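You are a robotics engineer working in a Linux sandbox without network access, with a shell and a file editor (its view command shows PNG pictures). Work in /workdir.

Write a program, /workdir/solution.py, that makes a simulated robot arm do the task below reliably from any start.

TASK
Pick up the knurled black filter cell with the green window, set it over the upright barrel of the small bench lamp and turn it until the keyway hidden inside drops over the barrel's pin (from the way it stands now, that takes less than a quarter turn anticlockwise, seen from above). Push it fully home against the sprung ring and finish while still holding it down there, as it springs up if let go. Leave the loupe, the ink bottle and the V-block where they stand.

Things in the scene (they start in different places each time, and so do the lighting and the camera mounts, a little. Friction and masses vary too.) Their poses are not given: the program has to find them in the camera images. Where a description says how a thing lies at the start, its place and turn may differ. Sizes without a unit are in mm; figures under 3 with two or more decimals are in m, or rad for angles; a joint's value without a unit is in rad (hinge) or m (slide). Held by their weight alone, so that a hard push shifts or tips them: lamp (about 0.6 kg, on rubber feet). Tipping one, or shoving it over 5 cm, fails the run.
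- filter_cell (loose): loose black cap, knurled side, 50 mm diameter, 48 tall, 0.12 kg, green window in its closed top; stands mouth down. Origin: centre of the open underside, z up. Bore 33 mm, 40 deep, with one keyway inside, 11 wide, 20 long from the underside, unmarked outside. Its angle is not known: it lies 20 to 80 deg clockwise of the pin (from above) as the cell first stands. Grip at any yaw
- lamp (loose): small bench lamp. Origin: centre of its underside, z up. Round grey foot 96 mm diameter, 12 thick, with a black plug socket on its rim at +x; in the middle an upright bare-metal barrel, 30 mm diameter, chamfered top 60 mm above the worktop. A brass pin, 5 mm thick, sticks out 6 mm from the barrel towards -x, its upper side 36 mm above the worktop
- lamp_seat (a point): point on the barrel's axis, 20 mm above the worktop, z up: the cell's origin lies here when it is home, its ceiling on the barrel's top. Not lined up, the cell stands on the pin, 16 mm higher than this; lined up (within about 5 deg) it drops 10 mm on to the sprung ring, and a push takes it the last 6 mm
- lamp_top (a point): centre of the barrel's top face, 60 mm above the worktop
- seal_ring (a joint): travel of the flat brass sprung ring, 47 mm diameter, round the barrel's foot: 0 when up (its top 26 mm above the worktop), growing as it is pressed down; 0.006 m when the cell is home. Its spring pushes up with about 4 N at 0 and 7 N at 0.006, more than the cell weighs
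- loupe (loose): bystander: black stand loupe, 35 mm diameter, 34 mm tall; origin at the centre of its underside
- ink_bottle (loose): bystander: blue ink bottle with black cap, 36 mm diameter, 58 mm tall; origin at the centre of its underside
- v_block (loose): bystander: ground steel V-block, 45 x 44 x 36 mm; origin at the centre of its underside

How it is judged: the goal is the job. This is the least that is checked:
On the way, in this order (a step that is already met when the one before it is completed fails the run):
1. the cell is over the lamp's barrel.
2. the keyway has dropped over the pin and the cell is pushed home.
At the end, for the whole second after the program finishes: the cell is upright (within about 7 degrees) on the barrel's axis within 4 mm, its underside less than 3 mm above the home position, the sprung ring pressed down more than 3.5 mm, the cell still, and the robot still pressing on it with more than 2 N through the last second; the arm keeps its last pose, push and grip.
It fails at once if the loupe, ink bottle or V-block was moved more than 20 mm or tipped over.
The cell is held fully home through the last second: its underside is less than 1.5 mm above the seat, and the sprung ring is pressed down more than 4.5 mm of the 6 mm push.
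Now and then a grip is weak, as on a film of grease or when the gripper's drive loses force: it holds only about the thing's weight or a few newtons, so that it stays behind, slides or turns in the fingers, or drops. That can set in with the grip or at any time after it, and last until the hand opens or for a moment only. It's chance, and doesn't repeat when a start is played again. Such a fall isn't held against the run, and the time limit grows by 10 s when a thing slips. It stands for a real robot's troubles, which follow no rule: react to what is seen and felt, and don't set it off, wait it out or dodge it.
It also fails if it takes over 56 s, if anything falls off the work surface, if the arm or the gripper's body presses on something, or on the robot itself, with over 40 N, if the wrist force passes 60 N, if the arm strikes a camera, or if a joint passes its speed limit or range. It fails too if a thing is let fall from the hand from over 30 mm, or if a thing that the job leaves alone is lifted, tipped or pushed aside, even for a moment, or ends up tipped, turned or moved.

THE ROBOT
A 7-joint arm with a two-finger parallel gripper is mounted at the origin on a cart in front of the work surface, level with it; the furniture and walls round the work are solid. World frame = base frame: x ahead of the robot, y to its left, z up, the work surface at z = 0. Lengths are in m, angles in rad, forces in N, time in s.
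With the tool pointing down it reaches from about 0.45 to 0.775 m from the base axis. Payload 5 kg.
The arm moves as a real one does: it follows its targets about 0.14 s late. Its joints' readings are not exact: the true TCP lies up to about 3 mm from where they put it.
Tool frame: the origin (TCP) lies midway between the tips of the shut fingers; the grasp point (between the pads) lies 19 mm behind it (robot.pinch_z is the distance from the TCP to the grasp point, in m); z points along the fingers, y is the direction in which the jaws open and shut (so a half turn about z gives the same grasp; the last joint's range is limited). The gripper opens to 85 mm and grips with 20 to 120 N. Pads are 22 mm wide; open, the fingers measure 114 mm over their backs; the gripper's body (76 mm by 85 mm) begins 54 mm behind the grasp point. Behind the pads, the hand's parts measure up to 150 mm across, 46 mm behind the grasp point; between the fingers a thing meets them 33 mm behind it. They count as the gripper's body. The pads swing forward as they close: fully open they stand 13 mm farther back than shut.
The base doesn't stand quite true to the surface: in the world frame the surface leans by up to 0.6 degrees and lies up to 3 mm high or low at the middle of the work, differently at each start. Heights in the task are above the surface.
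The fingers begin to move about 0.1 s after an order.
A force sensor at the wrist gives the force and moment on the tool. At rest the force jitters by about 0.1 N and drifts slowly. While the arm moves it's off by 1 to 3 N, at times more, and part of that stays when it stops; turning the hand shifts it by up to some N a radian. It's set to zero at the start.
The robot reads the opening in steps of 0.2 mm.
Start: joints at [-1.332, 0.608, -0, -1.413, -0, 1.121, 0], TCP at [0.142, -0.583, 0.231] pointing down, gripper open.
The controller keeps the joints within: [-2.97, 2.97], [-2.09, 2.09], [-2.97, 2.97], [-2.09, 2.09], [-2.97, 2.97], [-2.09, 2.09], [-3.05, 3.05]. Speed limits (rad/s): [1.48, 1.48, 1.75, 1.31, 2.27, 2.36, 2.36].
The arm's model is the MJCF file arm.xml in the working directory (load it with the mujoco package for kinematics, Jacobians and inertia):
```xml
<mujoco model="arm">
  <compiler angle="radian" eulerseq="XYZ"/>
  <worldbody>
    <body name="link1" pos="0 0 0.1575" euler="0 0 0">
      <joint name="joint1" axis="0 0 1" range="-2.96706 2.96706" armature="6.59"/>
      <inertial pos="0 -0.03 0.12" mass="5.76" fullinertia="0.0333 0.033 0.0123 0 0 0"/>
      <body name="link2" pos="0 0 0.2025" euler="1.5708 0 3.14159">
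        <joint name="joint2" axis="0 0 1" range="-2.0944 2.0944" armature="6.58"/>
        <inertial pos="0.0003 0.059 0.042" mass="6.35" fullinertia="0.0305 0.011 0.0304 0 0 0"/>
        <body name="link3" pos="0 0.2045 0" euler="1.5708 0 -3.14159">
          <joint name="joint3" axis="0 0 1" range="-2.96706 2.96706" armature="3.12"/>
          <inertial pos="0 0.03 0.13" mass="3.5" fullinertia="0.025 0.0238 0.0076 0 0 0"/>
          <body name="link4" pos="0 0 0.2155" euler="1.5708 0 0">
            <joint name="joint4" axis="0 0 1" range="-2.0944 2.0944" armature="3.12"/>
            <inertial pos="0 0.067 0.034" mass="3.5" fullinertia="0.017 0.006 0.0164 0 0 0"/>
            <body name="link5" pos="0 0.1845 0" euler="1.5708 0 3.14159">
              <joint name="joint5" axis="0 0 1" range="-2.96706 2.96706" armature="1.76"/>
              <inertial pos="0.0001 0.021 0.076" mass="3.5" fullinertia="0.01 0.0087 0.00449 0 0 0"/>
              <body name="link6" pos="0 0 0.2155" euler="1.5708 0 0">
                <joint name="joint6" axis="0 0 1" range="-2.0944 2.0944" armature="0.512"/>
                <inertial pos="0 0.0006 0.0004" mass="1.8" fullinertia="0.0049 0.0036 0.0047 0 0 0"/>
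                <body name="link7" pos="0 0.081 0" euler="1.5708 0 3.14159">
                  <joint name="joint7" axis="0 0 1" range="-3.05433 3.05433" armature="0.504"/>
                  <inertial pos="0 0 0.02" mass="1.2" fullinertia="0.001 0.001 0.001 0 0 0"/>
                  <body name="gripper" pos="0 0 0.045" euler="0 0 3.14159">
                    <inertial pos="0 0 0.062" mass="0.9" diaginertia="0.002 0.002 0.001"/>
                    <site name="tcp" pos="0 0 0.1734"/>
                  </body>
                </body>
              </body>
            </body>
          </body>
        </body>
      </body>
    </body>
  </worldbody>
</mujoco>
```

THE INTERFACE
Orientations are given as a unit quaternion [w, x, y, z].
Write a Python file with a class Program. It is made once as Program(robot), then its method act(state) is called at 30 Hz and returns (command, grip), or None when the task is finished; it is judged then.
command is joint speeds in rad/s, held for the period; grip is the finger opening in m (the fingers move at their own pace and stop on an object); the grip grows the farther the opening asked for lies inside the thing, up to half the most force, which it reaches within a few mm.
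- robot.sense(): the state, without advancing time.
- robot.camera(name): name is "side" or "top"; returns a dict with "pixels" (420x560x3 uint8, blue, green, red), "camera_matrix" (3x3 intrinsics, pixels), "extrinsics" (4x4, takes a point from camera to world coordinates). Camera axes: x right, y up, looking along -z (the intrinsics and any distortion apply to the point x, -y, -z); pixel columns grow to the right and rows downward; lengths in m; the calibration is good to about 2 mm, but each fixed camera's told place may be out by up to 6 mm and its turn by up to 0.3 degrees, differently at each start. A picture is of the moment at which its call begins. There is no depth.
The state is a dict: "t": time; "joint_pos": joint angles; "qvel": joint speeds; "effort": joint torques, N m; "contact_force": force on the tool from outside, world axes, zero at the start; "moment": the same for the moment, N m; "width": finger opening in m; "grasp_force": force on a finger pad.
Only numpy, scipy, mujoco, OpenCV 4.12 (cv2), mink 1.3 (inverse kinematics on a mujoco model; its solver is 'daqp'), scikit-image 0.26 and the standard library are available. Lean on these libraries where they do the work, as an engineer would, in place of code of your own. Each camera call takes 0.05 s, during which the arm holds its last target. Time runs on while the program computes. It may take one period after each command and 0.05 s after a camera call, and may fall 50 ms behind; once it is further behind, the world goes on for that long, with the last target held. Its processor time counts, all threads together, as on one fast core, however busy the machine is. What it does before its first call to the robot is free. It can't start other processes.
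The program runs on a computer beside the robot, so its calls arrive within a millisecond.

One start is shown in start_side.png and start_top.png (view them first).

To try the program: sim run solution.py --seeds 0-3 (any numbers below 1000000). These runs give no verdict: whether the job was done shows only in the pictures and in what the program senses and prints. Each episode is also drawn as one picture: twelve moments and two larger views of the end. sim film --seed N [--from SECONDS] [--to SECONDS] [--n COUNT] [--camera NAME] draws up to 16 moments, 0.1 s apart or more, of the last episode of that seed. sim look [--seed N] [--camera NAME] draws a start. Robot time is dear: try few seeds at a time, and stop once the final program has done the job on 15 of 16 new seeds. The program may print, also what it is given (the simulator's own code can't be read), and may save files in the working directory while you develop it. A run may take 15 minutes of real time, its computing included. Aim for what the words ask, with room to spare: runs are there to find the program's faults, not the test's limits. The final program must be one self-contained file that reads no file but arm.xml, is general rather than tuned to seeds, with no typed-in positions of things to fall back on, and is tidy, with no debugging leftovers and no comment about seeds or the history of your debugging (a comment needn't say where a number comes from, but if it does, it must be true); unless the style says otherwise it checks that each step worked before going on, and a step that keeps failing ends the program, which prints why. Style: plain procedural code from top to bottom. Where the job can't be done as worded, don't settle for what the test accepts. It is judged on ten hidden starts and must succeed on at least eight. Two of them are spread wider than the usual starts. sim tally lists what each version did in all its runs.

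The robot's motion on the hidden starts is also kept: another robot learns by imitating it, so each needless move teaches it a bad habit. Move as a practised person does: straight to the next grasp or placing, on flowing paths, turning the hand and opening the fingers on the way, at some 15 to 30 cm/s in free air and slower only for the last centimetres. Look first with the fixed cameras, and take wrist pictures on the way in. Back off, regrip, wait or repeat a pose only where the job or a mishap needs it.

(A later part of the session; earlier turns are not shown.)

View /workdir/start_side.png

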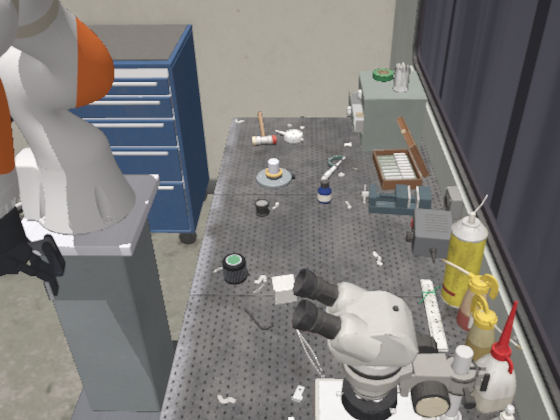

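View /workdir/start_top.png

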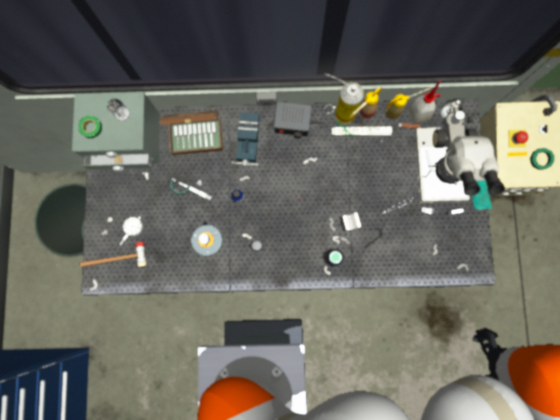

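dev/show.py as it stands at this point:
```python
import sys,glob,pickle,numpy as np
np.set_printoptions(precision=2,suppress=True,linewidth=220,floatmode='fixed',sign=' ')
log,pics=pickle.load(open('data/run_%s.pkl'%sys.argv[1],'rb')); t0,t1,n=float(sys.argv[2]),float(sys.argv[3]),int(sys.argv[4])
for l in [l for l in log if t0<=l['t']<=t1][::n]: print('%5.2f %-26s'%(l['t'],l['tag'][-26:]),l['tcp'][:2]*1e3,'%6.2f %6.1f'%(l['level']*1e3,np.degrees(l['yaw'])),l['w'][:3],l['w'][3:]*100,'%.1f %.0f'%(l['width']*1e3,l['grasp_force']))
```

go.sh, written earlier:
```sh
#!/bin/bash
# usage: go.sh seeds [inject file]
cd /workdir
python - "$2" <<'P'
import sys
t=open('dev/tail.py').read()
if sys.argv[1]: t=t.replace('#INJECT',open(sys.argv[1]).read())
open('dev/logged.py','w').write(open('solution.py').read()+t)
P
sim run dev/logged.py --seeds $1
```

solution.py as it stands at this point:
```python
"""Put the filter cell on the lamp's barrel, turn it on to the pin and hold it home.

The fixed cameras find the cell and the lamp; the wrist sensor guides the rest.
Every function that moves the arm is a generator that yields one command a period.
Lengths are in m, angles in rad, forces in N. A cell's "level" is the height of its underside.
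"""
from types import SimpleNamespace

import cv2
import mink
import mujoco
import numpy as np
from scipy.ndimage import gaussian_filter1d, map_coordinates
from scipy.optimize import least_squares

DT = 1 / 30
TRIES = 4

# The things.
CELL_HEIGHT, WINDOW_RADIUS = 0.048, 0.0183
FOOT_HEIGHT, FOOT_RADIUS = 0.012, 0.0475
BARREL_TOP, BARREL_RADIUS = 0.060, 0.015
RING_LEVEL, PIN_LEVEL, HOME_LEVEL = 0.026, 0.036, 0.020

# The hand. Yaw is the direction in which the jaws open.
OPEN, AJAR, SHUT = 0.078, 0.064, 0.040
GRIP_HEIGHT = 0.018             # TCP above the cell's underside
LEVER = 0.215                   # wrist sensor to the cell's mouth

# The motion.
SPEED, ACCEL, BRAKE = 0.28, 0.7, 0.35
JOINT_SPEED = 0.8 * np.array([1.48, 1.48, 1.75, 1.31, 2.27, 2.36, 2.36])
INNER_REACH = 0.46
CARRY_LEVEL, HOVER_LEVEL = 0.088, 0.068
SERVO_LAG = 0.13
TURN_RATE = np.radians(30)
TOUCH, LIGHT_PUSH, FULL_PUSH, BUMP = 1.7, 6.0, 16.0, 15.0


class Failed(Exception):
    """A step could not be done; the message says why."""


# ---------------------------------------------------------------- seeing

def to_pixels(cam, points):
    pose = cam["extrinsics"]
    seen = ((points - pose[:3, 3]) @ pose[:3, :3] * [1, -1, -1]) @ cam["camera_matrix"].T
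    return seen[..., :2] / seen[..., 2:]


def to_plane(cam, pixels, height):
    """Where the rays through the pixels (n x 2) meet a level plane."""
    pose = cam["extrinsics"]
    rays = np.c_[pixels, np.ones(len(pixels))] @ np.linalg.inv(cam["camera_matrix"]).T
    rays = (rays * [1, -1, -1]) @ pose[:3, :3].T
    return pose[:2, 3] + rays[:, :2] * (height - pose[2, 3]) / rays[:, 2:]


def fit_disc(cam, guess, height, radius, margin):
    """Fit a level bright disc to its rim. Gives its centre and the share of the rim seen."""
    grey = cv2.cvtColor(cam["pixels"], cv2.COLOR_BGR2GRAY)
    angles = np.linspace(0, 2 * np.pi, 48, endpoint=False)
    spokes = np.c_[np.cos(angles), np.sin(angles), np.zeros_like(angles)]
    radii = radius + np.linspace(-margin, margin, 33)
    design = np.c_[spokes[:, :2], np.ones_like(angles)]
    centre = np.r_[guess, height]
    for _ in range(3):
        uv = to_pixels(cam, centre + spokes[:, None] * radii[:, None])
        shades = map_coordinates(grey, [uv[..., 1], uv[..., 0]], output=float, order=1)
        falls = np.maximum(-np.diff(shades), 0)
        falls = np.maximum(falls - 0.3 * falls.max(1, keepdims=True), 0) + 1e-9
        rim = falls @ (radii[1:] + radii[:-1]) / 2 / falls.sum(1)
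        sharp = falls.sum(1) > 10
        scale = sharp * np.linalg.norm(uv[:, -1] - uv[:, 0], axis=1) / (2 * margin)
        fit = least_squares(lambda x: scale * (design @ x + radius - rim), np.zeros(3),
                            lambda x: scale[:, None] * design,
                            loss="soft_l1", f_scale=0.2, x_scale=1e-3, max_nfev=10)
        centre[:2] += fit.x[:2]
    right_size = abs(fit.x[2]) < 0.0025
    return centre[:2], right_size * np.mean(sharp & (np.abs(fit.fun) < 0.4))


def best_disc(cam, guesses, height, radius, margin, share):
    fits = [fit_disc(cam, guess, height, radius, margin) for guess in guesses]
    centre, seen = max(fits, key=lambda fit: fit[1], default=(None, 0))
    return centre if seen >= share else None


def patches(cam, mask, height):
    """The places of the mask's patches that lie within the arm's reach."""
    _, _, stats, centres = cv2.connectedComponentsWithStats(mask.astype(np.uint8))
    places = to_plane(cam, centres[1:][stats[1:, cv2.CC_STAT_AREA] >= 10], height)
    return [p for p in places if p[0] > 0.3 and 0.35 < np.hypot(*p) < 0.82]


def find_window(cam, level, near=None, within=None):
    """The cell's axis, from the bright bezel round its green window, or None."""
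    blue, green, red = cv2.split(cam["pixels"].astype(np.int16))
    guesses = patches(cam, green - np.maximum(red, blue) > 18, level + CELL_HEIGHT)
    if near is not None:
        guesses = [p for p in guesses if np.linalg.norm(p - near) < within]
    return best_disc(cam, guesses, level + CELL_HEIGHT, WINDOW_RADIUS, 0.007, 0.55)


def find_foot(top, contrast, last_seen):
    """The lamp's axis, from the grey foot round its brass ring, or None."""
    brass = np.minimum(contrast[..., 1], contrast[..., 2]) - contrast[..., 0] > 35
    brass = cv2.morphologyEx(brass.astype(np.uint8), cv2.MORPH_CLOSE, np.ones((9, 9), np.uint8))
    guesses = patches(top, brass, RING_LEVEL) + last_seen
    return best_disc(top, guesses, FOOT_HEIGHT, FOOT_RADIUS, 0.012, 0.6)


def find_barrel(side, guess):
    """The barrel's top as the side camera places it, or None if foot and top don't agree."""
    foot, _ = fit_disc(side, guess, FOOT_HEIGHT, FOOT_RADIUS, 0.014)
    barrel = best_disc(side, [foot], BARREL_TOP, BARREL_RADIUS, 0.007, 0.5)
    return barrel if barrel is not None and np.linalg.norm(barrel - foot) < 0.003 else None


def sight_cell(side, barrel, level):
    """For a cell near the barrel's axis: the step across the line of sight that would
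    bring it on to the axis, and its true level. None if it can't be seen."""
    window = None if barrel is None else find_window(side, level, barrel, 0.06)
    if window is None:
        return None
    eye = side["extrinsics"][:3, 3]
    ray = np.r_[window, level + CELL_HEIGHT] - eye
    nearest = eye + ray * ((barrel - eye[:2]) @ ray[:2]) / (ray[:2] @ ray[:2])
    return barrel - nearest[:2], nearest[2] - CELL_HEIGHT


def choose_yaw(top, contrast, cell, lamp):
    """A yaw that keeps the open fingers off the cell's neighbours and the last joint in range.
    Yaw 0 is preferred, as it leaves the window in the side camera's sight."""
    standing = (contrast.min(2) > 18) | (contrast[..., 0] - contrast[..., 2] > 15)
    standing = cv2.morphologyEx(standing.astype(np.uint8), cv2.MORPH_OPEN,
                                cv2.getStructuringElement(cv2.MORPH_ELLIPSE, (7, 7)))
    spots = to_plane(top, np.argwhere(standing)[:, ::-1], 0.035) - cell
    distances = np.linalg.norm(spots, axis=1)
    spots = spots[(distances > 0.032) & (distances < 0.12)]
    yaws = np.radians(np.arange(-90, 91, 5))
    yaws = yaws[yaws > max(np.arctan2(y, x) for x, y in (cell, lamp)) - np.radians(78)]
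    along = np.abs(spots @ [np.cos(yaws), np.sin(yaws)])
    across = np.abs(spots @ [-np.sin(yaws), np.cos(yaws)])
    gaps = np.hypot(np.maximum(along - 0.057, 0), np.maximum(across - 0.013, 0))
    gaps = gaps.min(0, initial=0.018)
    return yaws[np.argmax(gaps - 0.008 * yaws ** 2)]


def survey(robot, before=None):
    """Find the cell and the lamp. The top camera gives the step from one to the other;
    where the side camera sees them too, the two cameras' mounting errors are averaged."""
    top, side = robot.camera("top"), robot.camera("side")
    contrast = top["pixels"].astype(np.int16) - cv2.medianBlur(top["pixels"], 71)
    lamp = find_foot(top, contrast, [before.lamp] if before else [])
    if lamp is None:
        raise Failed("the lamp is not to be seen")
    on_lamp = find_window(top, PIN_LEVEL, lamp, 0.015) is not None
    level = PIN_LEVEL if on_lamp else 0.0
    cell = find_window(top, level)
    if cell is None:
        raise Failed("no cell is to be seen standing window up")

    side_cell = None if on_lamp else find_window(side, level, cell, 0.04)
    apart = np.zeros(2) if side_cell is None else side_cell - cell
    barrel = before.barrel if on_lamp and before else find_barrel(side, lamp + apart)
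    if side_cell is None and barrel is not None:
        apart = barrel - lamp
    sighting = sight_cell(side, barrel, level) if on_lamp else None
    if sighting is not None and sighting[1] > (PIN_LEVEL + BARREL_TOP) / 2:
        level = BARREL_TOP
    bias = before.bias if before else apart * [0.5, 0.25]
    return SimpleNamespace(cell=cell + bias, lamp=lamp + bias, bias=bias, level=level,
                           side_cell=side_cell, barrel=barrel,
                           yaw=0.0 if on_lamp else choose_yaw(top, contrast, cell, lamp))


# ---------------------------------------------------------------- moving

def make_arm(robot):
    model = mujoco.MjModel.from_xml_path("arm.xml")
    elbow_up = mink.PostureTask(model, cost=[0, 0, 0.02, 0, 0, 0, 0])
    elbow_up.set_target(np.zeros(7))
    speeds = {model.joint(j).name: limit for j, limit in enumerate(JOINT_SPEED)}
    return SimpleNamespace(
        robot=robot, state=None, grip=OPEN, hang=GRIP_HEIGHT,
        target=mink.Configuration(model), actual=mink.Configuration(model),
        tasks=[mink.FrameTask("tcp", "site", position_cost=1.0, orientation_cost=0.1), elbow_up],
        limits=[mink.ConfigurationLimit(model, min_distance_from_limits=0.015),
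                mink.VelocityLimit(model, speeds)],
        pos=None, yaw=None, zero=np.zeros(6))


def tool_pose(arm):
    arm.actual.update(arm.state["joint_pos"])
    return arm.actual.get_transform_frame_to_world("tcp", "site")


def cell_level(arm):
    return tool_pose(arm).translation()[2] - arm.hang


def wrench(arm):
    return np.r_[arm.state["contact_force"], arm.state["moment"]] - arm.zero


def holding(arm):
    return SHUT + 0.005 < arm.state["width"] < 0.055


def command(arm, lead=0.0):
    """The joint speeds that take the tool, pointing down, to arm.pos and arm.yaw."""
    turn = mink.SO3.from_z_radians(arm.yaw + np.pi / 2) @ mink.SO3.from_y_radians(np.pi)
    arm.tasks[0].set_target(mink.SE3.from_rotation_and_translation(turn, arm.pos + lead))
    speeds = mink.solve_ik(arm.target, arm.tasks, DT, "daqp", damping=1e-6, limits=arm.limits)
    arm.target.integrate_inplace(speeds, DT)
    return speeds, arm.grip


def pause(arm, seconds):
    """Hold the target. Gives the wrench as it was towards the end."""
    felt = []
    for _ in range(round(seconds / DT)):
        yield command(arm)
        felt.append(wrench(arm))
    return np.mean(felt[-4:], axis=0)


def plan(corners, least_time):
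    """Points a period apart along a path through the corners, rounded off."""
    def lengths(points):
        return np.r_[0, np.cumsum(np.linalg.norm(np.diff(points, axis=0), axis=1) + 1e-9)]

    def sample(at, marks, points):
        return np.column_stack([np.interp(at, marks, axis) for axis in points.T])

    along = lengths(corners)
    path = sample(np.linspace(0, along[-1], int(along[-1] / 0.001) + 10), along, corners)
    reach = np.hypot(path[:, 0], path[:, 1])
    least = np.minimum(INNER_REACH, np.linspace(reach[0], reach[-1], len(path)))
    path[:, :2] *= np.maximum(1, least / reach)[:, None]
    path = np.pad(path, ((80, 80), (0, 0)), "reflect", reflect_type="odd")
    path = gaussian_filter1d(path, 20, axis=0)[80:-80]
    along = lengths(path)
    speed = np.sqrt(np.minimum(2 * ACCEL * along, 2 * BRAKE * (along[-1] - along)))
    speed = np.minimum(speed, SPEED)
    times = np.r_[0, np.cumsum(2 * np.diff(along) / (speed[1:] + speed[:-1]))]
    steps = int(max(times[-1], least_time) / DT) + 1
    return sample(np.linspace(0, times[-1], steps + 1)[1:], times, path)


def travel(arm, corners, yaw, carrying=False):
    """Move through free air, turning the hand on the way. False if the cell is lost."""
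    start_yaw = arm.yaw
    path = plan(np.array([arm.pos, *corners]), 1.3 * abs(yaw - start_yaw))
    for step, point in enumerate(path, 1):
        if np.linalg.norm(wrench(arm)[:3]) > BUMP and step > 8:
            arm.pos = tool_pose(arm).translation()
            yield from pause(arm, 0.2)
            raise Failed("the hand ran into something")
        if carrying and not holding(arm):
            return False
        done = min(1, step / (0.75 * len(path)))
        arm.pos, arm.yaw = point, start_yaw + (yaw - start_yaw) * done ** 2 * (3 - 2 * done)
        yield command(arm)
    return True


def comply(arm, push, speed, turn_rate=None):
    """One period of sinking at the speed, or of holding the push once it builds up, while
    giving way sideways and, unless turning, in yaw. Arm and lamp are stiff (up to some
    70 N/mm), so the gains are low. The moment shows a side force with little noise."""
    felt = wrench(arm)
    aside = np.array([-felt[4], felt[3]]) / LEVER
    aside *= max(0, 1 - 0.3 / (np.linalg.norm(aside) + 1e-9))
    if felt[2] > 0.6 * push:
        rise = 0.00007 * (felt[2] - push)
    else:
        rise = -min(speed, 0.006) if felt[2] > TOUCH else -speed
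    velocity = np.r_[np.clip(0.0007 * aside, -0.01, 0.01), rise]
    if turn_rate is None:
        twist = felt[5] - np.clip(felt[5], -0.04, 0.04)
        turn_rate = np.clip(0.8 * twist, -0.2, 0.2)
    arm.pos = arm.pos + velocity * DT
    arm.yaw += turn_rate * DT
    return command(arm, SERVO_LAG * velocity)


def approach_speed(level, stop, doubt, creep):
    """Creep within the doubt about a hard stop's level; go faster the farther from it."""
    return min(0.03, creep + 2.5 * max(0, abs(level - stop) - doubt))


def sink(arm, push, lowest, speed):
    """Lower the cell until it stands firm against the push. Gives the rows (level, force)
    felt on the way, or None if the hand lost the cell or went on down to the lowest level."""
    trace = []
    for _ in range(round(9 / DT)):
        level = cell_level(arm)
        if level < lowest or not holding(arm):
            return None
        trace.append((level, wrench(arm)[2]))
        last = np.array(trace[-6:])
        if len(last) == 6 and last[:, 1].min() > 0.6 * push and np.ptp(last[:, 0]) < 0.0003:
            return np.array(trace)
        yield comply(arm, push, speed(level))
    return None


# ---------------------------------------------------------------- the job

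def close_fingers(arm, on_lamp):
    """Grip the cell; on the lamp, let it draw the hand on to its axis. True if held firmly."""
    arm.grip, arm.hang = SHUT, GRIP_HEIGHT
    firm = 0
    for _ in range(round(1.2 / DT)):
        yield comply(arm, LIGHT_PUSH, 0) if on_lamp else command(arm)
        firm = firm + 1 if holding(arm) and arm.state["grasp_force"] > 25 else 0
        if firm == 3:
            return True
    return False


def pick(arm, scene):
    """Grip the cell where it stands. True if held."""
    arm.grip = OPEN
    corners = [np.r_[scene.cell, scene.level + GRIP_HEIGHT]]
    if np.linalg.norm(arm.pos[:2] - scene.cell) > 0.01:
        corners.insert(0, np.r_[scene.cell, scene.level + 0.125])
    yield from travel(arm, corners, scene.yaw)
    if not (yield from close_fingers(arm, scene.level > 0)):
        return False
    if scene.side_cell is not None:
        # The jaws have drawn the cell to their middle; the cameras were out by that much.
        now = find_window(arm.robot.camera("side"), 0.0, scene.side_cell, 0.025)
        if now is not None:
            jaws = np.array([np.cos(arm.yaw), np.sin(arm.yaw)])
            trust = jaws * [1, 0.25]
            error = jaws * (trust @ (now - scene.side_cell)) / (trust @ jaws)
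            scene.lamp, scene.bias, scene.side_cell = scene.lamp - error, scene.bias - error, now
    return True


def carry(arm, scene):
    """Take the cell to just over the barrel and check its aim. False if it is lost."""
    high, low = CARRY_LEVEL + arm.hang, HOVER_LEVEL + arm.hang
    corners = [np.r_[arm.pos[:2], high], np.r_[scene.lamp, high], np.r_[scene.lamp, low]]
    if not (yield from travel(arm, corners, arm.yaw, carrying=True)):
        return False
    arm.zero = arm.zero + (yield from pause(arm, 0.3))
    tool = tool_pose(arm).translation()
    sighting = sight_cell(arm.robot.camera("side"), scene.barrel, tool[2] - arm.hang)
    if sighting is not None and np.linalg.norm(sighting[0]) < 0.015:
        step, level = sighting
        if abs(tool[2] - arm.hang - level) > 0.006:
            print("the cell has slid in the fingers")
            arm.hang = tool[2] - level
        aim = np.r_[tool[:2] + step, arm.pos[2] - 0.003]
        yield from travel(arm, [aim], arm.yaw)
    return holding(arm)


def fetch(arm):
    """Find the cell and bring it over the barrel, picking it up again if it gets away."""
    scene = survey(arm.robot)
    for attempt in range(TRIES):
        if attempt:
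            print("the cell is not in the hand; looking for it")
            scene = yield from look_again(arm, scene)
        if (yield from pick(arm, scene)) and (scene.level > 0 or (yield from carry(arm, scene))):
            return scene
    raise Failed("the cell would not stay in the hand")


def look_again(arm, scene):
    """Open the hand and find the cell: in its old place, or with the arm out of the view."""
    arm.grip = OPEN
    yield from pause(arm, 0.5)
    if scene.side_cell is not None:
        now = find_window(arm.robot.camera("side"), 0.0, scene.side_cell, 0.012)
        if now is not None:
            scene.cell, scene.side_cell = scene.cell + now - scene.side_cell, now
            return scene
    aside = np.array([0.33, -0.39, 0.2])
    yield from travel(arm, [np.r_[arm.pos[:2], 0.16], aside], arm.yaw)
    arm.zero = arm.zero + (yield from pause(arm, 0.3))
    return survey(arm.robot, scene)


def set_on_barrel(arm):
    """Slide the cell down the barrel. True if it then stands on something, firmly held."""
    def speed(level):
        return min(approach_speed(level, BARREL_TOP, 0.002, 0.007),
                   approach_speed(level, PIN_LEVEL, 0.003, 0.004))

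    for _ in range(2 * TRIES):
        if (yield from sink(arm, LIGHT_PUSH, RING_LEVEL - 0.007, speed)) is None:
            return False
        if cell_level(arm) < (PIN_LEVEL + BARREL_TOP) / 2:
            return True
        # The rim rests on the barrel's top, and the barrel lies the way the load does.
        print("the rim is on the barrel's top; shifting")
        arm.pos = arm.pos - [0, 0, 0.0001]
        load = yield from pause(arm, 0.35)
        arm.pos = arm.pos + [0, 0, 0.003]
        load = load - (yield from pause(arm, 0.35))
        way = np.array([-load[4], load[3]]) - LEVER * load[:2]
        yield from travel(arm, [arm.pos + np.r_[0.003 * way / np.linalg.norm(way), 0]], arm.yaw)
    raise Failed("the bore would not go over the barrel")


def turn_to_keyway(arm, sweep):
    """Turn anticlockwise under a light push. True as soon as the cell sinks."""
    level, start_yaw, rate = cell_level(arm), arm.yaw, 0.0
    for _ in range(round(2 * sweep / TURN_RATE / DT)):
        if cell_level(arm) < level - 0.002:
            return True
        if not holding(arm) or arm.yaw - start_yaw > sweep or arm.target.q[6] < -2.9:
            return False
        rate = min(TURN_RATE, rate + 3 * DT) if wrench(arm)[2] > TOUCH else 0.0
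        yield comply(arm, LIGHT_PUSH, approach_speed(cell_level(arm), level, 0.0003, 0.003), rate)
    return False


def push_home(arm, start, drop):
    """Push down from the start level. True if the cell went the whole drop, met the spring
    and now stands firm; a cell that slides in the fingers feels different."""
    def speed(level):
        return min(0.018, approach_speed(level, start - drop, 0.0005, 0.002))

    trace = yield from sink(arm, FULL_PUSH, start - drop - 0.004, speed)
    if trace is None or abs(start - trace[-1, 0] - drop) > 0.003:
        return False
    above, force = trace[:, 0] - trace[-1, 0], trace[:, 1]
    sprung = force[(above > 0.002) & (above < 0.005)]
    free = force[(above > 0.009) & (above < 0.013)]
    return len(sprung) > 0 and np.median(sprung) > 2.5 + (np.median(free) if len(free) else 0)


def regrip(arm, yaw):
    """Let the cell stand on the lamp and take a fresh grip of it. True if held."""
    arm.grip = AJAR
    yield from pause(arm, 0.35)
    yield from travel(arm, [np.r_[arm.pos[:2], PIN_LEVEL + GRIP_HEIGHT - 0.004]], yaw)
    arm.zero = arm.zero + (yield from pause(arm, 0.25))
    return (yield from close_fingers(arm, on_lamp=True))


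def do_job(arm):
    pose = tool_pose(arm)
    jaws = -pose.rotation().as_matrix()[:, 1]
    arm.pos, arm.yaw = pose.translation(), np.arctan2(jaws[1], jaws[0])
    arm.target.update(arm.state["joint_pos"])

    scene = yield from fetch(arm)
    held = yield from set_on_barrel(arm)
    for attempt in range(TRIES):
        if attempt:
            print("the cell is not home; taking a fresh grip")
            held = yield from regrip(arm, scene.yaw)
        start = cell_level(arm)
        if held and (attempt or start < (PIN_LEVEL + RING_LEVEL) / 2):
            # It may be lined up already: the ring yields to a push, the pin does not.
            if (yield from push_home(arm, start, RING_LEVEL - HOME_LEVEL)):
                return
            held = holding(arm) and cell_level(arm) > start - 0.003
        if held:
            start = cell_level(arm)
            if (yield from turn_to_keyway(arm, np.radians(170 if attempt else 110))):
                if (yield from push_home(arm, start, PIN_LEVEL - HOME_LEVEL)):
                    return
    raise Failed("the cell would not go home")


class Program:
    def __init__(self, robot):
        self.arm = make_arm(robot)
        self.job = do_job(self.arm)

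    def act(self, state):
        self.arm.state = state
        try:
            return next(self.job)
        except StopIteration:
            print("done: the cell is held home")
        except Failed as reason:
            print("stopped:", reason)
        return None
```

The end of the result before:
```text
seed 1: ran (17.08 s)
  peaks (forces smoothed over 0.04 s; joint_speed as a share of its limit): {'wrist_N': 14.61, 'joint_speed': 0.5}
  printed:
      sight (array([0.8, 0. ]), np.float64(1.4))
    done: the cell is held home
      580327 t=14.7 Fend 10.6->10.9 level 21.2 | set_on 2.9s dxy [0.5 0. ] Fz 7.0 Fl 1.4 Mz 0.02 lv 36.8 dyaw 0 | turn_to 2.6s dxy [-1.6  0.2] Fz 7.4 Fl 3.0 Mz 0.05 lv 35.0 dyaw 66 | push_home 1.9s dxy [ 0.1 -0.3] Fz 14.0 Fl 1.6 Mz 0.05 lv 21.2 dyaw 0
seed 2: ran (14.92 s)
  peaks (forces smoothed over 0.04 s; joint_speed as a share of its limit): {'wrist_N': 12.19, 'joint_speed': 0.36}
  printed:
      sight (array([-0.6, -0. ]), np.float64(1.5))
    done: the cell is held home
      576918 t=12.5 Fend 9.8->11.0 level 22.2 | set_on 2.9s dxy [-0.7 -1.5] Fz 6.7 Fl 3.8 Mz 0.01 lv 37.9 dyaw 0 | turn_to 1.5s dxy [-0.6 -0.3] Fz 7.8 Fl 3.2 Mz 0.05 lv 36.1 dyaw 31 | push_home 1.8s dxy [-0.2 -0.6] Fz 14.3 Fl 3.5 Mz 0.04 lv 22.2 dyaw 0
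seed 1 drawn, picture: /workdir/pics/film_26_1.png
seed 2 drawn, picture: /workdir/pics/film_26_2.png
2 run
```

```bash
cd /workdir; python dev/show.py 576918 5.9 14 2
```

View /workdir/pics/film_26_1.png

```text
 5.92 fetch/carry/pause          [ 515.10  124.10]  68.54    0.0 [-0.31 -0.50 -1.25] [ 1.21  1.43  0.82] 48.1 62
 5.98 fetch/carry/pause          [ 515.06  124.29]  68.17    0.0 [-0.13 -0.09 -1.21] [ 1.03  1.21 -0.02] 48.1 62
 6.05 fetch/carry/pause          [ 515.05  124.35]  68.04    0.0 [-0.40 -0.10 -0.96] [ 0.44  0.08  0.12] 48.1 62
 6.17 fetch/carry/travel         [ 515.05  124.39]  67.98    0.0 [ 0.14 -0.01  0.03] [-0.37  0.47  0.25] 48.1 62
 6.23 fetch/carry/travel         [ 515.04  124.39]  67.81    0.0 [ 0.23 -0.10  0.45] [ 0.05 -0.14  0.25] 48.1 62
 6.30 set_on_barrel/sink         [ 514.87  124.38]  66.94    0.0 [ 0.75 -0.19 -0.06] [ 0.45  0.02  0.37] 48.1 62
 6.37 set_on_barrel/sink         [ 514.64  124.36]  65.71    0.0 [ 0.11  0.70  1.02] [ 0.12  1.12  0.47] 48.1 62
 6.43 set_on_barrel/sink         [ 514.51  124.34]  63.61    0.0 [ 0.50 -0.03 -0.67] [ 0.40 -0.23 -0.05] 48.1 62
 6.50 set_on_barrel/sink         [ 514.40  124.33]  62.07    0.0 [ 0.08 -0.37 -0.43] [ 0.12 -0.86 -0.33] 48.1 62
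 6.57 set_on_barrel/sink         [ 514.38  124.32]  61.36    0.0 [ 0.30 -0.06 -0.33] [-0.03 -0.68 -0.25] 48.1 62
 6.63 set_on_barrel/sink         [ 514.39  124.33]  61.00    0.0 [-0.20 -0.28 -0.10] [-0.03  0.21 -0.12] 48.1 62
 6.70 set_on_barrel/sink         [ 514.40  124.33]  60.62    0.0 [ 0.31  0.08 -0.30] [-0.27 -0.23 -0.01] 48.1 62
 6.77 set_on_barrel/sink         [ 514.41  124.33]  60.19    0.0 [ 0.59  0.04 -0.10] [-2.33  0.09 -0.04] 48.1 62
 6.83 set_on_barrel/sink         [ 514.41  124.31]  59.75    0.0 [ 0.22 -0.89  1.60] [-21.55   4.60  -0.62] 48.1 62
 6.90 set_on_barrel/sink         [ 514.41  124.23]  59.31    0.0 [-0.45 -2.01  3.79] [-51.68  15.42  -0.07] 48.1 62
 6.97 set_on_barrel/sink         [ 514.40  124.04]  58.99    0.0 [-0.43 -2.74  4.40] [-70.73  17.63  -0.05] 48.1 62
 7.03 set_on_barrel/sink         [ 514.35  123.92]  59.10    0.0 [-0.19 -1.95  2.54] [-53.07   8.73  -0.34] 48.1 62
 7.10 set_on_barrel/sink         [ 514.35  123.81]  58.95    0.0 [-0.44 -1.90  3.95] [-52.47  15.50  -0.30] 48.1 62
 7.17 set_on_barrel/sink         [ 514.30  123.67]  58.54    0.0 [-0.44 -2.85  4.97] [-76.60  21.29  -0.25] 48.1 62
 7.23 set_on_barrel/sink         [ 514.25  123.52]  58.56    0.0 [-0.41 -2.54  3.35] [-62.89  12.43   0.15] 48.1 62
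 7.30 set_on_barrel/sink         [ 514.23  123.40]  58.57    0.0 [-0.42 -1.78  3.47] [-48.09  15.83   0.21] 48.1 62
 7.37 set_on_barrel/sink         [ 514.16  123.26]  58.08    0.0 [-0.70 -2.53  0.60] [-64.82  12.15   0.16] 48.1 62
 7.43 set_on_barrel/sink         [ 514.12  123.15]  57.50    0.0 [-0.28 -2.59  0.74] [-56.93   8.29   0.55] 48.1 62
 7.50 set_on_barrel/sink         [ 514.10  123.05]  56.92    0.0 [-0.00 -1.82  0.49] [-44.60   5.64   0.99] 48.1 62
 7.57 set_on_barrel/sink         [ 514.11  122.99]  56.28    0.0 [ 0.05 -1.54  0.72] [-35.73   3.66  -0.79] 48.1 62
 7.63 set_on_barrel/sink         [ 514.12  122.95]  55.53    0.0 [ 0.13 -1.48  0.36] [-30.90   3.45   0.07] 48.1 62
 7.70 set_on_barrel/sink         [ 514.12  122.92]  54.64    0.0 [ 0.03 -0.92  0.10] [-26.92   3.27  -0.71] 48.1 62
 7.77 set_on_barrel/sink         [ 514.12  122.90]  53.62    0.0 [-0.44 -0.80  0.10] [-22.02   1.58  -1.31] 48.1 62
 7.83 set_on_barrel/sink         [ 514.12  122.88]  52.42    0.0 [-0.27 -1.68  0.12] [-18.65   1.88  -0.65] 48.1 62
 7.90 set_on_barrel/sink         [ 514.13  122.88]  51.03    0.0 [-0.69 -1.20  0.33] [-14.71   0.97   1.07] 48.1 62
 7.97 set_on_barrel/sink         [ 514.13  122.87]  49.40    0.0 [-0.08 -0.96  0.50] [-11.22   0.57   0.23] 48.1 62
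 8.03 set_on_barrel/sink         [ 514.14  122.87]  47.50    0.0 [-0.08 -0.22  0.56] [-8.36  1.43 -0.11] 48.1 62
 8.10 set_on_barrel/sink         [ 514.12  122.87]  45.47    0.0 [ 0.74 -0.37  1.02] [-4.50  0.60  0.67] 48.1 62
 8.17 set_on_barrel/sink         [ 514.09  122.88]  43.88    0.0 [ 0.26 -0.72 -0.13] [-3.55  0.55  0.54] 48.1 62
 8.23 set_on_barrel/sink         [ 514.09  122.89]  42.78    0.0 [ 0.12 -0.17  0.05] [-2.69  0.80 -0.09] 48.1 62
 8.30 set_on_barrel/sink         [ 514.10  122.90]  41.98    0.0 [ 0.00  0.04  0.04] [-3.38  0.48  0.20] 48.1 62
 8.37 set_on_barrel/sink         [ 514.10  122.90]  41.32    0.0 [ 0.00 -0.14  0.03] [-3.31  0.34  0.06] 48.1 62
 8.43 set_on_barrel/sink         [ 514.11  122.90]  40.74    0.0 [ 0.36 -0.36 -0.14] [-2.24  0.95  0.35] 48.1 62
 8.50 set_on_barrel/sink         [ 514.11  122.90]  40.24    0.0 [ 0.44 -0.43 -0.24] [-1.19 -0.41  0.01] 48.1 62
 8.57 set_on_barrel/sink         [ 514.11  122.90]  39.81    0.0 [ 0.42 -0.28 -0.30] [-2.05  1.27  0.02] 48.1 62
 8.63 set_on_barrel/sink         [ 514.11  122.91]  39.45    0.0 [ 0.30 -0.35 -0.23] [-1.73  1.00 -0.63] 48.1 62
 8.70 set_on_barrel/sink         [ 514.11  122.91]  39.13    0.0 [ 0.37 -0.25 -0.08] [-0.29  0.33  0.07] 48.1 62
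 8.77 set_on_barrel/sink         [ 514.11  122.91]  38.88    0.0 [ 0.16 -0.23 -0.21] [-0.77 -0.10 -0.20] 48.1 62
 8.83 set_on_barrel/sink         [ 514.11  122.90]  38.65    0.0 [ 0.13 -0.46  0.11] [-0.92 -0.21  0.63] 48.1 62
 8.90 set_on_barrel/sink         [ 514.12  122.91]  38.42    0.0 [ 0.34 -0.06 -0.01] [-1.43  0.26 -0.95] 48.1 62
 8.97 set_on_barrel/sink         [ 514.12  122.91]  38.17    0.0 [ 0.10 -0.25  1.17] [-1.74  4.69 -0.66] 48.1 62
 9.03 set_on_barrel/sink         [ 514.15  122.91]  37.96    0.0 [-0.43 -0.33  4.40] [-4.94 20.25 -0.23] 48.1 62
 9.10 set_on_barrel/sink         [ 514.16  122.91]  37.81    0.0 [-0.46 -0.46  6.74] [-6.84 30.37  0.68] 48.1 63
 9.17 set_on_barrel/sink         [ 514.13  122.90]  37.88    0.0 [-0.02 -0.45  4.91] [-3.69 16.46 -0.65] 48.1 62
 9.23 turn_to_keyway             [ 514.09  122.90]  37.95    0.6 [ 0.23 -0.26  4.07] [-2.22  9.24  0.25] 48.1 62
 9.30 turn_to_keyway             [ 514.08  122.90]  37.97    1.9 [ 0.35 -0.19  3.79] [ 2.66  9.06  0.41] 48.1 62
 9.37 turn_to_keyway             [ 514.08  122.93]  37.97    3.9 [ 0.22  0.59  4.02] [10.83  8.87 -2.46] 48.1 62
 9.43 turn_to_keyway             [ 514.08  122.95]  37.97    5.9 [ 1.06  1.08  4.53] [10.94  9.66 -2.20] 48.1 62
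 9.50 turn_to_keyway             [ 514.07  122.98]  37.96    7.9 [ 0.03 -0.26  3.22] [14.16  9.19 -2.40] 48.1 62
 9.57 turn_to_keyway             [ 514.06  123.01]  37.92    9.9 [ 0.90  0.17  4.31] [13.20 15.47 -2.16] 48.1 62
 9.63 turn_to_keyway             [ 514.03  123.03]  37.74   11.9 [-0.92 -0.65  7.47] [ 8.90 39.99 -4.68] 48.1 63
 9.70 turn_to_keyway             [ 513.97  123.02]  37.74   13.9 [ 0.25 -0.87  7.18] [ 3.36 34.09 -5.04] 48.1 63
 9.77 turn_to_keyway             [ 513.89  123.02]  37.78   15.9 [-0.40 -0.49  5.58] [ 1.12 27.47 -3.42] 48.1 63
 9.83 turn_to_keyway             [ 513.83  123.01]  37.79   17.9 [ 0.07 -0.31  5.37] [ 0.06 23.30 -4.49] 48.1 63
 9.90 turn_to_keyway             [ 513.80  123.00]  37.79   19.9 [-0.25 -0.52  5.80] [-0.92 20.54 -3.55] 48.1 63
 9.97 turn_to_keyway             [ 513.79  123.00]  37.79   21.9 [-0.24 -0.66  6.61] [ 1.15 16.82 -3.07] 48.1 63
10.03 turn_to_keyway             [ 513.78  123.01]  37.79   23.9 [-0.29  0.99  6.01] [ 4.21 14.88 -3.02] 48.1 62
10.10 turn_to_keyway             [ 513.77  123.02]  37.80   25.9 [ 0.55 -0.11  5.01] [ 6.96 14.87 -2.47] 48.1 62
10.17 turn_to_keyway             [ 513.73  123.03]  37.79   27.9 [-0.09 -0.25  5.50] [ 2.17 23.20 -3.30] 48.1 62
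10.23 turn_to_keyway             [ 513.65  123.00]  37.76   29.9 [-0.95 -1.06  4.33] [-10.41  22.40  -2.63] 48.1 62
10.30 turn_to_keyway             [ 513.59  122.96]  37.72   30.9 [ 0.53 -1.00  1.43] [-17.01  12.26  -0.44] 48.1 62
10.37 turn_to_keyway             [ 513.55  122.90]  37.54   31.1 [-0.13 -1.07  2.36] [-19.80  12.36   0.69] 48.1 62
10.43 turn_to_keyway             [ 513.53  122.85]  37.26   31.2 [-0.18 -0.70  1.87] [-21.50   6.75   0.03] 48.1 62
10.50 turn_to_keyway             [ 513.52  122.80]  36.97   31.2 [-0.04 -0.67  1.48] [-22.58   6.86   1.96] 48.1 62
10.57 turn_to_keyway             [ 513.50  122.77]  36.64   31.2 [ 0.12 -0.69  0.75] [-25.47   6.75   1.35] 48.1 62
10.63 turn_to_keyway             [ 513.48  122.70]  36.28   31.4 [-0.15 -1.94  1.40] [-52.00  13.34   3.36] 48.1 62
10.70 push_home/sink             [ 513.45  122.55]  35.84   31.4 [ 0.19 -2.02  1.55] [-71.65  14.44   4.12] 48.1 62
10.77 push_home/sink             [ 513.41  122.38]  35.22   31.4 [ 0.00 -2.67  1.77] [-71.70  15.97   4.49] 48.1 62
10.83 push_home/sink             [ 513.37  122.22]  33.91   31.5 [-0.17 -2.41 -0.05] [-50.67   8.40   3.47] 48.1 62
10.90 push_home/sink             [ 513.35  122.13]  32.89   31.5 [-0.02 -1.63  1.42] [-40.67   7.02   2.75] 48.1 62
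10.97 push_home/sink             [ 513.34  122.08]  31.52   31.5 [ 0.02 -0.91  0.33] [-33.70   6.43   1.86] 48.1 62
11.03 push_home/sink             [ 513.32  122.05]  30.22   31.5 [ 0.02 -1.08  0.44] [-31.16   7.02   1.68] 48.1 62
11.10 push_home/sink             [ 513.32  122.02]  28.97   31.5 [-0.48 -0.78  0.36] [-26.00   5.44   1.08] 48.1 62
11.17 push_home/sink             [ 513.33  122.00]  27.79   31.5 [-1.12 -0.43  4.50] [-21.41  19.80   1.28] 48.1 62
11.23 push_home/sink             [ 513.33  122.00]  26.80   31.5 [-0.51 -0.37  4.09] [-12.78   9.37   2.04] 48.1 62
11.30 push_home/sink             [ 513.32  122.00]  26.63   31.5 [-0.75 -0.28  5.06] [-13.47  14.39   0.82] 48.1 62
11.37 push_home/sink             [ 513.32  122.00]  26.49   31.5 [-0.72 -0.58  5.11] [-11.98  17.12   0.10] 48.1 62
11.43 push_home/sink             [ 513.32  121.99]  26.20   31.5 [-0.44  0.17  5.32] [-9.21 13.45  1.88] 48.1 62
11.50 push_home/sink             [ 513.31  121.99]  25.85   31.5 [-0.69 -0.15  5.34] [-7.31 10.50  0.77] 48.1 62
11.57 push_home/sink             [ 513.31  121.99]  25.48   31.5 [-0.47 -0.22  5.45] [-5.07 10.18  0.95] 48.1 62
11.63 push_home/sink             [ 513.31  121.99]  25.09   31.5 [-0.57  0.13  5.44] [-5.40 10.34  0.45] 48.1 62
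11.70 push_home/sink             [ 513.31  121.99]  24.70   31.5 [-0.45  0.18  5.80] [-4.46 10.42  1.22] 48.1 63
11.77 push_home/sink             [ 513.31  121.99]  24.30   31.5 [-0.41  0.26  6.30] [-4.09  9.77  1.13] 48.1 63
11.83 push_home/sink             [ 513.31  122.00]  23.91   31.5 [-0.28 -0.24  6.49] [-2.14  9.76  1.71] 48.1 63
11.90 push_home/sink             [ 513.31  122.00]  23.52   31.5 [-0.47  0.01  6.84] [-2.78 10.25  2.01] 48.1 63
11.97 push_home/sink             [ 513.31  122.00]  23.17   31.5 [-0.30  0.33  6.95] [-2.73  8.55  1.29] 48.1 63
12.03 push_home/sink             [ 513.31  122.00]  22.92   31.5 [-0.23  0.07  6.83] [-0.76  8.56  1.16] 48.1 63
12.10 push_home/sink             [ 513.31  122.01]  22.72   31.5 [-0.21  0.17  6.78] [-0.93  8.68  0.38] 48.1 63
12.17 push_home/sink             [ 513.31  122.01]  22.56   31.5 [-0.21  0.45  6.69] [-1.25  9.28  0.36] 48.1 63
12.23 push_home/sink             [ 513.30  122.01]  22.43   31.5 [ 0.01 -0.06  7.15] [ 0.08  8.50  1.02] 48.1 63
12.30 push_home/sink             [ 513.31  122.01]  22.31   31.5 [-0.24  0.17  7.14] [-0.35  7.70  0.25] 48.1 63
12.37 push_home/sink             [ 513.31  122.01]  22.23   31.5 [-1.32 -0.03 11.43] [-5.73 27.68  0.76] 48.1 63
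12.43 push_home/sink             [ 513.32  122.01]  22.20   31.5 [-1.76 -0.30 14.28] [-8.84 36.29  0.81] 48.1 63
12.50 push_home/sink             [ 513.29  122.00]  22.23   31.5 [-0.33 -0.12 10.72] [-2.46 11.04  1.93] 48.1 63
12.57 after                      [ 513.28  122.00]  22.24   31.5 [ 0.29  0.17  9.84] [ 0.87 -0.50  1.26] 48.1 63
12.63 after                      [ 513.28  122.00]  22.23   31.5 [  0.01   0.03  10.62] [-0.86  5.33  1.00] 48.1 63
12.70 after                      [ 513.29  122.00]  22.23   31.5 [-0.09  0.01 10.96] [-1.09  5.64  1.53] 48.1 63
12.77 after                      [ 513.28  122.00]  22.23   31.5 [-0.17  0.17 10.93] [-1.51  7.96  1.37] 48.1 63
12.83 after                      [ 513.28  122.00]  22.23   31.5 [-0.18  0.21 11.06] [-2.00  6.06  1.60] 48.1 63
12.90 after                      [ 513.29  122.00]  22.23   31.5 [-0.21  0.17 10.94] [-2.48  6.38  1.56] 48.1 63
12.97 after                      [ 513.29  122.00]  22.23   31.5 [-0.19  0.09 11.03] [-1.87  7.34  0.94] 48.1 63
13.03 after                      [ 513.29  122.00]  22.23   31.5 [-0.10  0.10 10.88] [-0.89  7.75  0.51] 48.1 63
13.10 after                      [ 513.29  122.00]  22.23   31.5 [-0.24  0.18 11.08] [-1.44  8.72  1.40] 48.1 63
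13.17 after                      [ 513.29  122.00]  22.23   31.5 [-0.22  0.15 11.09] [-2.62  8.41  0.96] 48.1 63
13.23 after                      [ 513.29  122.00]  22.23   31.5 [-0.28  0.20 10.93] [-1.35  7.01  0.27] 48.1 63
13.30 after                      [ 513.28  122.00]  22.23   31.5 [-0.31  0.17 11.05] [-1.23  7.54  1.32] 48.1 63
13.37 after                      [ 513.29  122.00]  22.23   31.5 [-0.30  0.14 10.96] [-0.99  7.12  1.25] 48.1 63
13.43 after                      [ 513.29  122.00]  22.23   31.5 [-0.27  0.08 10.98] [-1.34  9.33  1.00] 48.1 63
13.50 after                      [ 513.29  122.00]  22.23   31.5 [-0.18  0.10 10.99] [-1.63  7.92  1.78] 48.1 63
13.57 after                      [ 513.29  122.00]  22.23   31.5 [-0.40  0.23 10.98] [-1.99  7.85  0.73] 48.1 63
```

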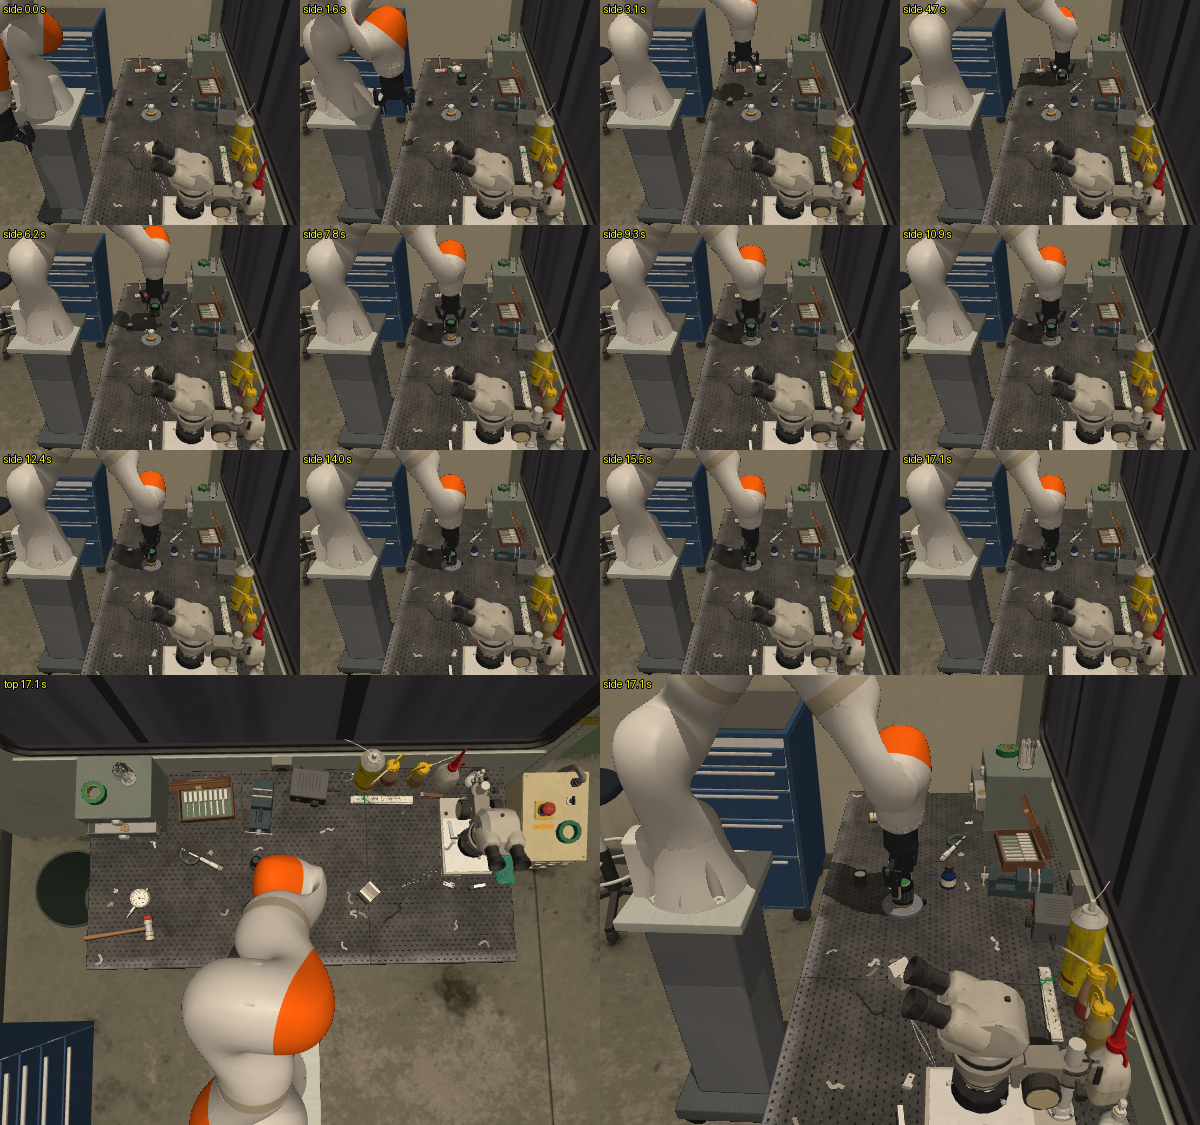

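```bash
cd /workdir; python - <<'E'
s=open('solution.py').read()
def sub(a,b):
    global s
    assert a in s,a
    s=s.replace(a,b)
sub("1.7, 6.0, 16.0, 15.0","1.7, 6.0, 20.0, 15.0")
sub("pos=None, yaw=None, zero=np.zeros(6))","pos=None, yaw=None, rise=0.0, zero=np.zeros(6))")
sub("    velocity = np.r_[np.clip(0.0007 * aside, -0.01, 0.01), rise]","    arm.rise = max(rise, min(arm.rise, 0) - 0.12 * DT)\n    velocity = np.r_[np.clip(0.0007 * aside, -0.01, 0.01), arm.rise]")
sub('''    felt = []
    for _ in range(round(seconds''','''    felt, arm.rise = [], 0.0
    for _ in range(round(seconds''')
sub('''        trace.append((level, wrench(arm)[2]))
        last = np.array(trace[-6:])
        if len(last) == 6 and last[:, 1].min() > 0.6 * push and np.ptp(last[:, 0]) < 0.0003:
            return np.array(trace)
''','''        trace.append((level, wrench(arm)[2], *tool_pose(arm).translation()))
        last = np.array(trace[-6:])
        still = len(last) == 6 and np.ptp(last[:, 2:], axis=0).max() < 0.0002
        if still and last[:, 1].min() > 0.6 * push:
            return np.array(trace)[:, :2]
''')
sub("PIN_LEVEL, 0.003, 0.004)","PIN_LEVEL, 0.003, 0.0055)")
sub("rate = min(TURN_RATE, rate + 3 * DT) if wrench(arm)[2] > TOUCH else 0.0","# When the pin's support fades, the turn runs out towards the keyway's middle.\n        rate = np.clip(rate + (3 if wrench(arm)[2] > TOUCH else -2) * DT, 0, TURN_RATE)")
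sub("arm.zero + (yield from pause(arm, 0.3))\n    tool =","arm.zero + (yield from pause(arm, 0.25))\n    tool =")
open('solution.py','w').write(s)
E
dev/go.sh 3,5,6,9,11,12 || dev/go.sh 3-6
```

```text
seed 3: ran (15.98 s)
  peaks (forces smoothed over 0.04 s; joint_speed as a share of its limit): {'wrist_N': 18.09, 'joint_speed': 0.5}
  printed:
      sight (array([-0.6, -0.1]), np.float64(2.9))
    done: the cell is held home
      547053 t=13.6 Fend 12.6->14.0 level 18.9 | set_on 3.3s dxy [-0.5  0. ] Fz 8.9 Fl 1.5 Mz 0.02 lv 34.6 dyaw 0 | turn_to 1.7s dxy [2.  1.1] Fz 7.7 Fl 4.2 Mz 0.07 lv 32.6 dyaw 43 | push_home 1.8s dxy [0.2 0.3] Fz 17.2 Fl 2.6 Mz 0.03 lv 18.9 dyaw 0
seed 5: ran (17.55 s)
  peaks (forces smoothed over 0.04 s; joint_speed as a share of its limit): {'wrist_N': 23.32, 'joint_speed': 0.56}
  printed:
      sight (array([2.8, 0.3]), np.float64(6.4))
    the cell has slid in the fingers
    done: the cell is held home
      584421 t=15.2 Fend 15.8->15.1 level 23.4 | set_on 2.9s dxy [1.5 0.3] Fz 8.5 Fl 1.6 Mz 0.01 lv 39.0 dyaw 0 | turn_to 2.2s dxy [-1.   0.9] Fz 6.9 Fl 1.9 Mz 0.04 lv 37.0 dyaw 58 | push_home 2.0s dxy [-0. -0.] Fz 16.5 Fl 1.7 Mz 0.03 lv 23.4 dyaw 0
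seed 6: ran (20.12 s)
  peaks (forces smoothed over 0.04 s; joint_speed as a share of its limit): {'wrist_N': 15.75, 'joint_speed': 0.62}
  printed:
      sight (array([1.1, 0.1]), np.float64(2.1))
    the cell is not home; taking a fresh grip
    done: the cell is held home
      564626 t=17.7 Fend 12.0->13.7 level 26.3 | set_on 3.5s dxy [0.9 0. ] Fz 4.9 Fl 0.7 Mz 0.02 lv 36.2 dyaw 0 | turn_to 1.7s dxy [-0.7 -0.2] Fz 5.5 Fl 1.5 Mz 0.03 lv 34.3 dyaw 45 | push_home 4.3s dxy [-0.2 -0.2] Fz 16.9 Fl 2.2 Mz 0.03 lv 26.3 dyaw -45
seed 9: ran (15.65 s)
  peaks (forces smoothed over 0.04 s; joint_speed as a share of its limit): {'wrist_N': 13.29, 'joint_speed': 0.46}
  printed:
      sight (array([0.5, 0. ]), np.float64(0.9))
    done: the cell is held home
      580095 t=13.3 Fend 12.6->13.5 level 21.8 | set_on 2.7s dxy [0.2 0. ] Fz 7.2 Fl 1.6 Mz 0.01 lv 37.6 dyaw 0 | turn_to 2.2s dxy [-0.8  1.2] Fz 7.4 Fl 2.2 Mz 0.04 lv 35.7 dyaw 57 | push_home 1.9s dxy [ 0.  -0.1] Fz 15.8 Fl 2.0 Mz 0.01 lv 21.8 dyaw 0
seed 11: ran (20.32 s)
  peaks (forces smoothed over 0.04 s; joint_speed as a share of its limit): {'wrist_N': 21.95, 'joint_speed': 0.39}
  printed:
      sight (array([0., 0.]), np.float64(3.4))
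    done: the cell is held home
      557774 t=17.9 Fend 18.8->16.3 level 12.2 | set_on 8.6s dxy [-0.  -0.4] Fz 8.8 Fl 1.3 Mz 0.02 lv 26.8 dyaw 0 | turn_to 1.4s dxy [-0.5  0.5] Fz 17.3 Fl 2.2 Mz 0.04 lv 24.5 dyaw 34 | push_home 2.2s dxy [-0.8  0.7] Fz 25.4 Fl 4.0 Mz 0.04 lv 12.1 dyaw 34
seed 12: ran (17.75 s)
  peaks (forces smoothed over 0.04 s; joint_speed as a share of its limit): {'wrist_N': 15.04, 'joint_speed': 0.48}
  printed:
      sight None
    done: the cell is held home
      573071 t=15.4 Fend 14.7->14.6 level 23.0 | set_on 3.4s dxy [1.7 1.3] Fz 6.6 Fl 4.3 Mz 0.02 lv 38.5 dyaw 0 | turn_to 2.6s dxy [-0.3 -0.7] Fz 6.9 Fl 3.2 Mz 0.07 lv 36.7 dyaw 67 | push_home 2.0s dxy [ 0.1 -0.1] Fz 16.6 Fl 2.0 Mz 0.03 lv 23.0 dyaw 0
seed 3 drawn, picture: /workdir/pics/film_32_3.png
seed 5 drawn, picture: /workdir/pics/film_32_5.png
seed 6 drawn, picture: /workdir/pics/film_32_6.png
seed 9 drawn, picture: /workdir/pics/film_32_9.png
seed 11 drawn, picture: /workdir/pics/film_32_11.png
seed 12 drawn, picture: /workdir/pics/film_32_12.png
6 run
```

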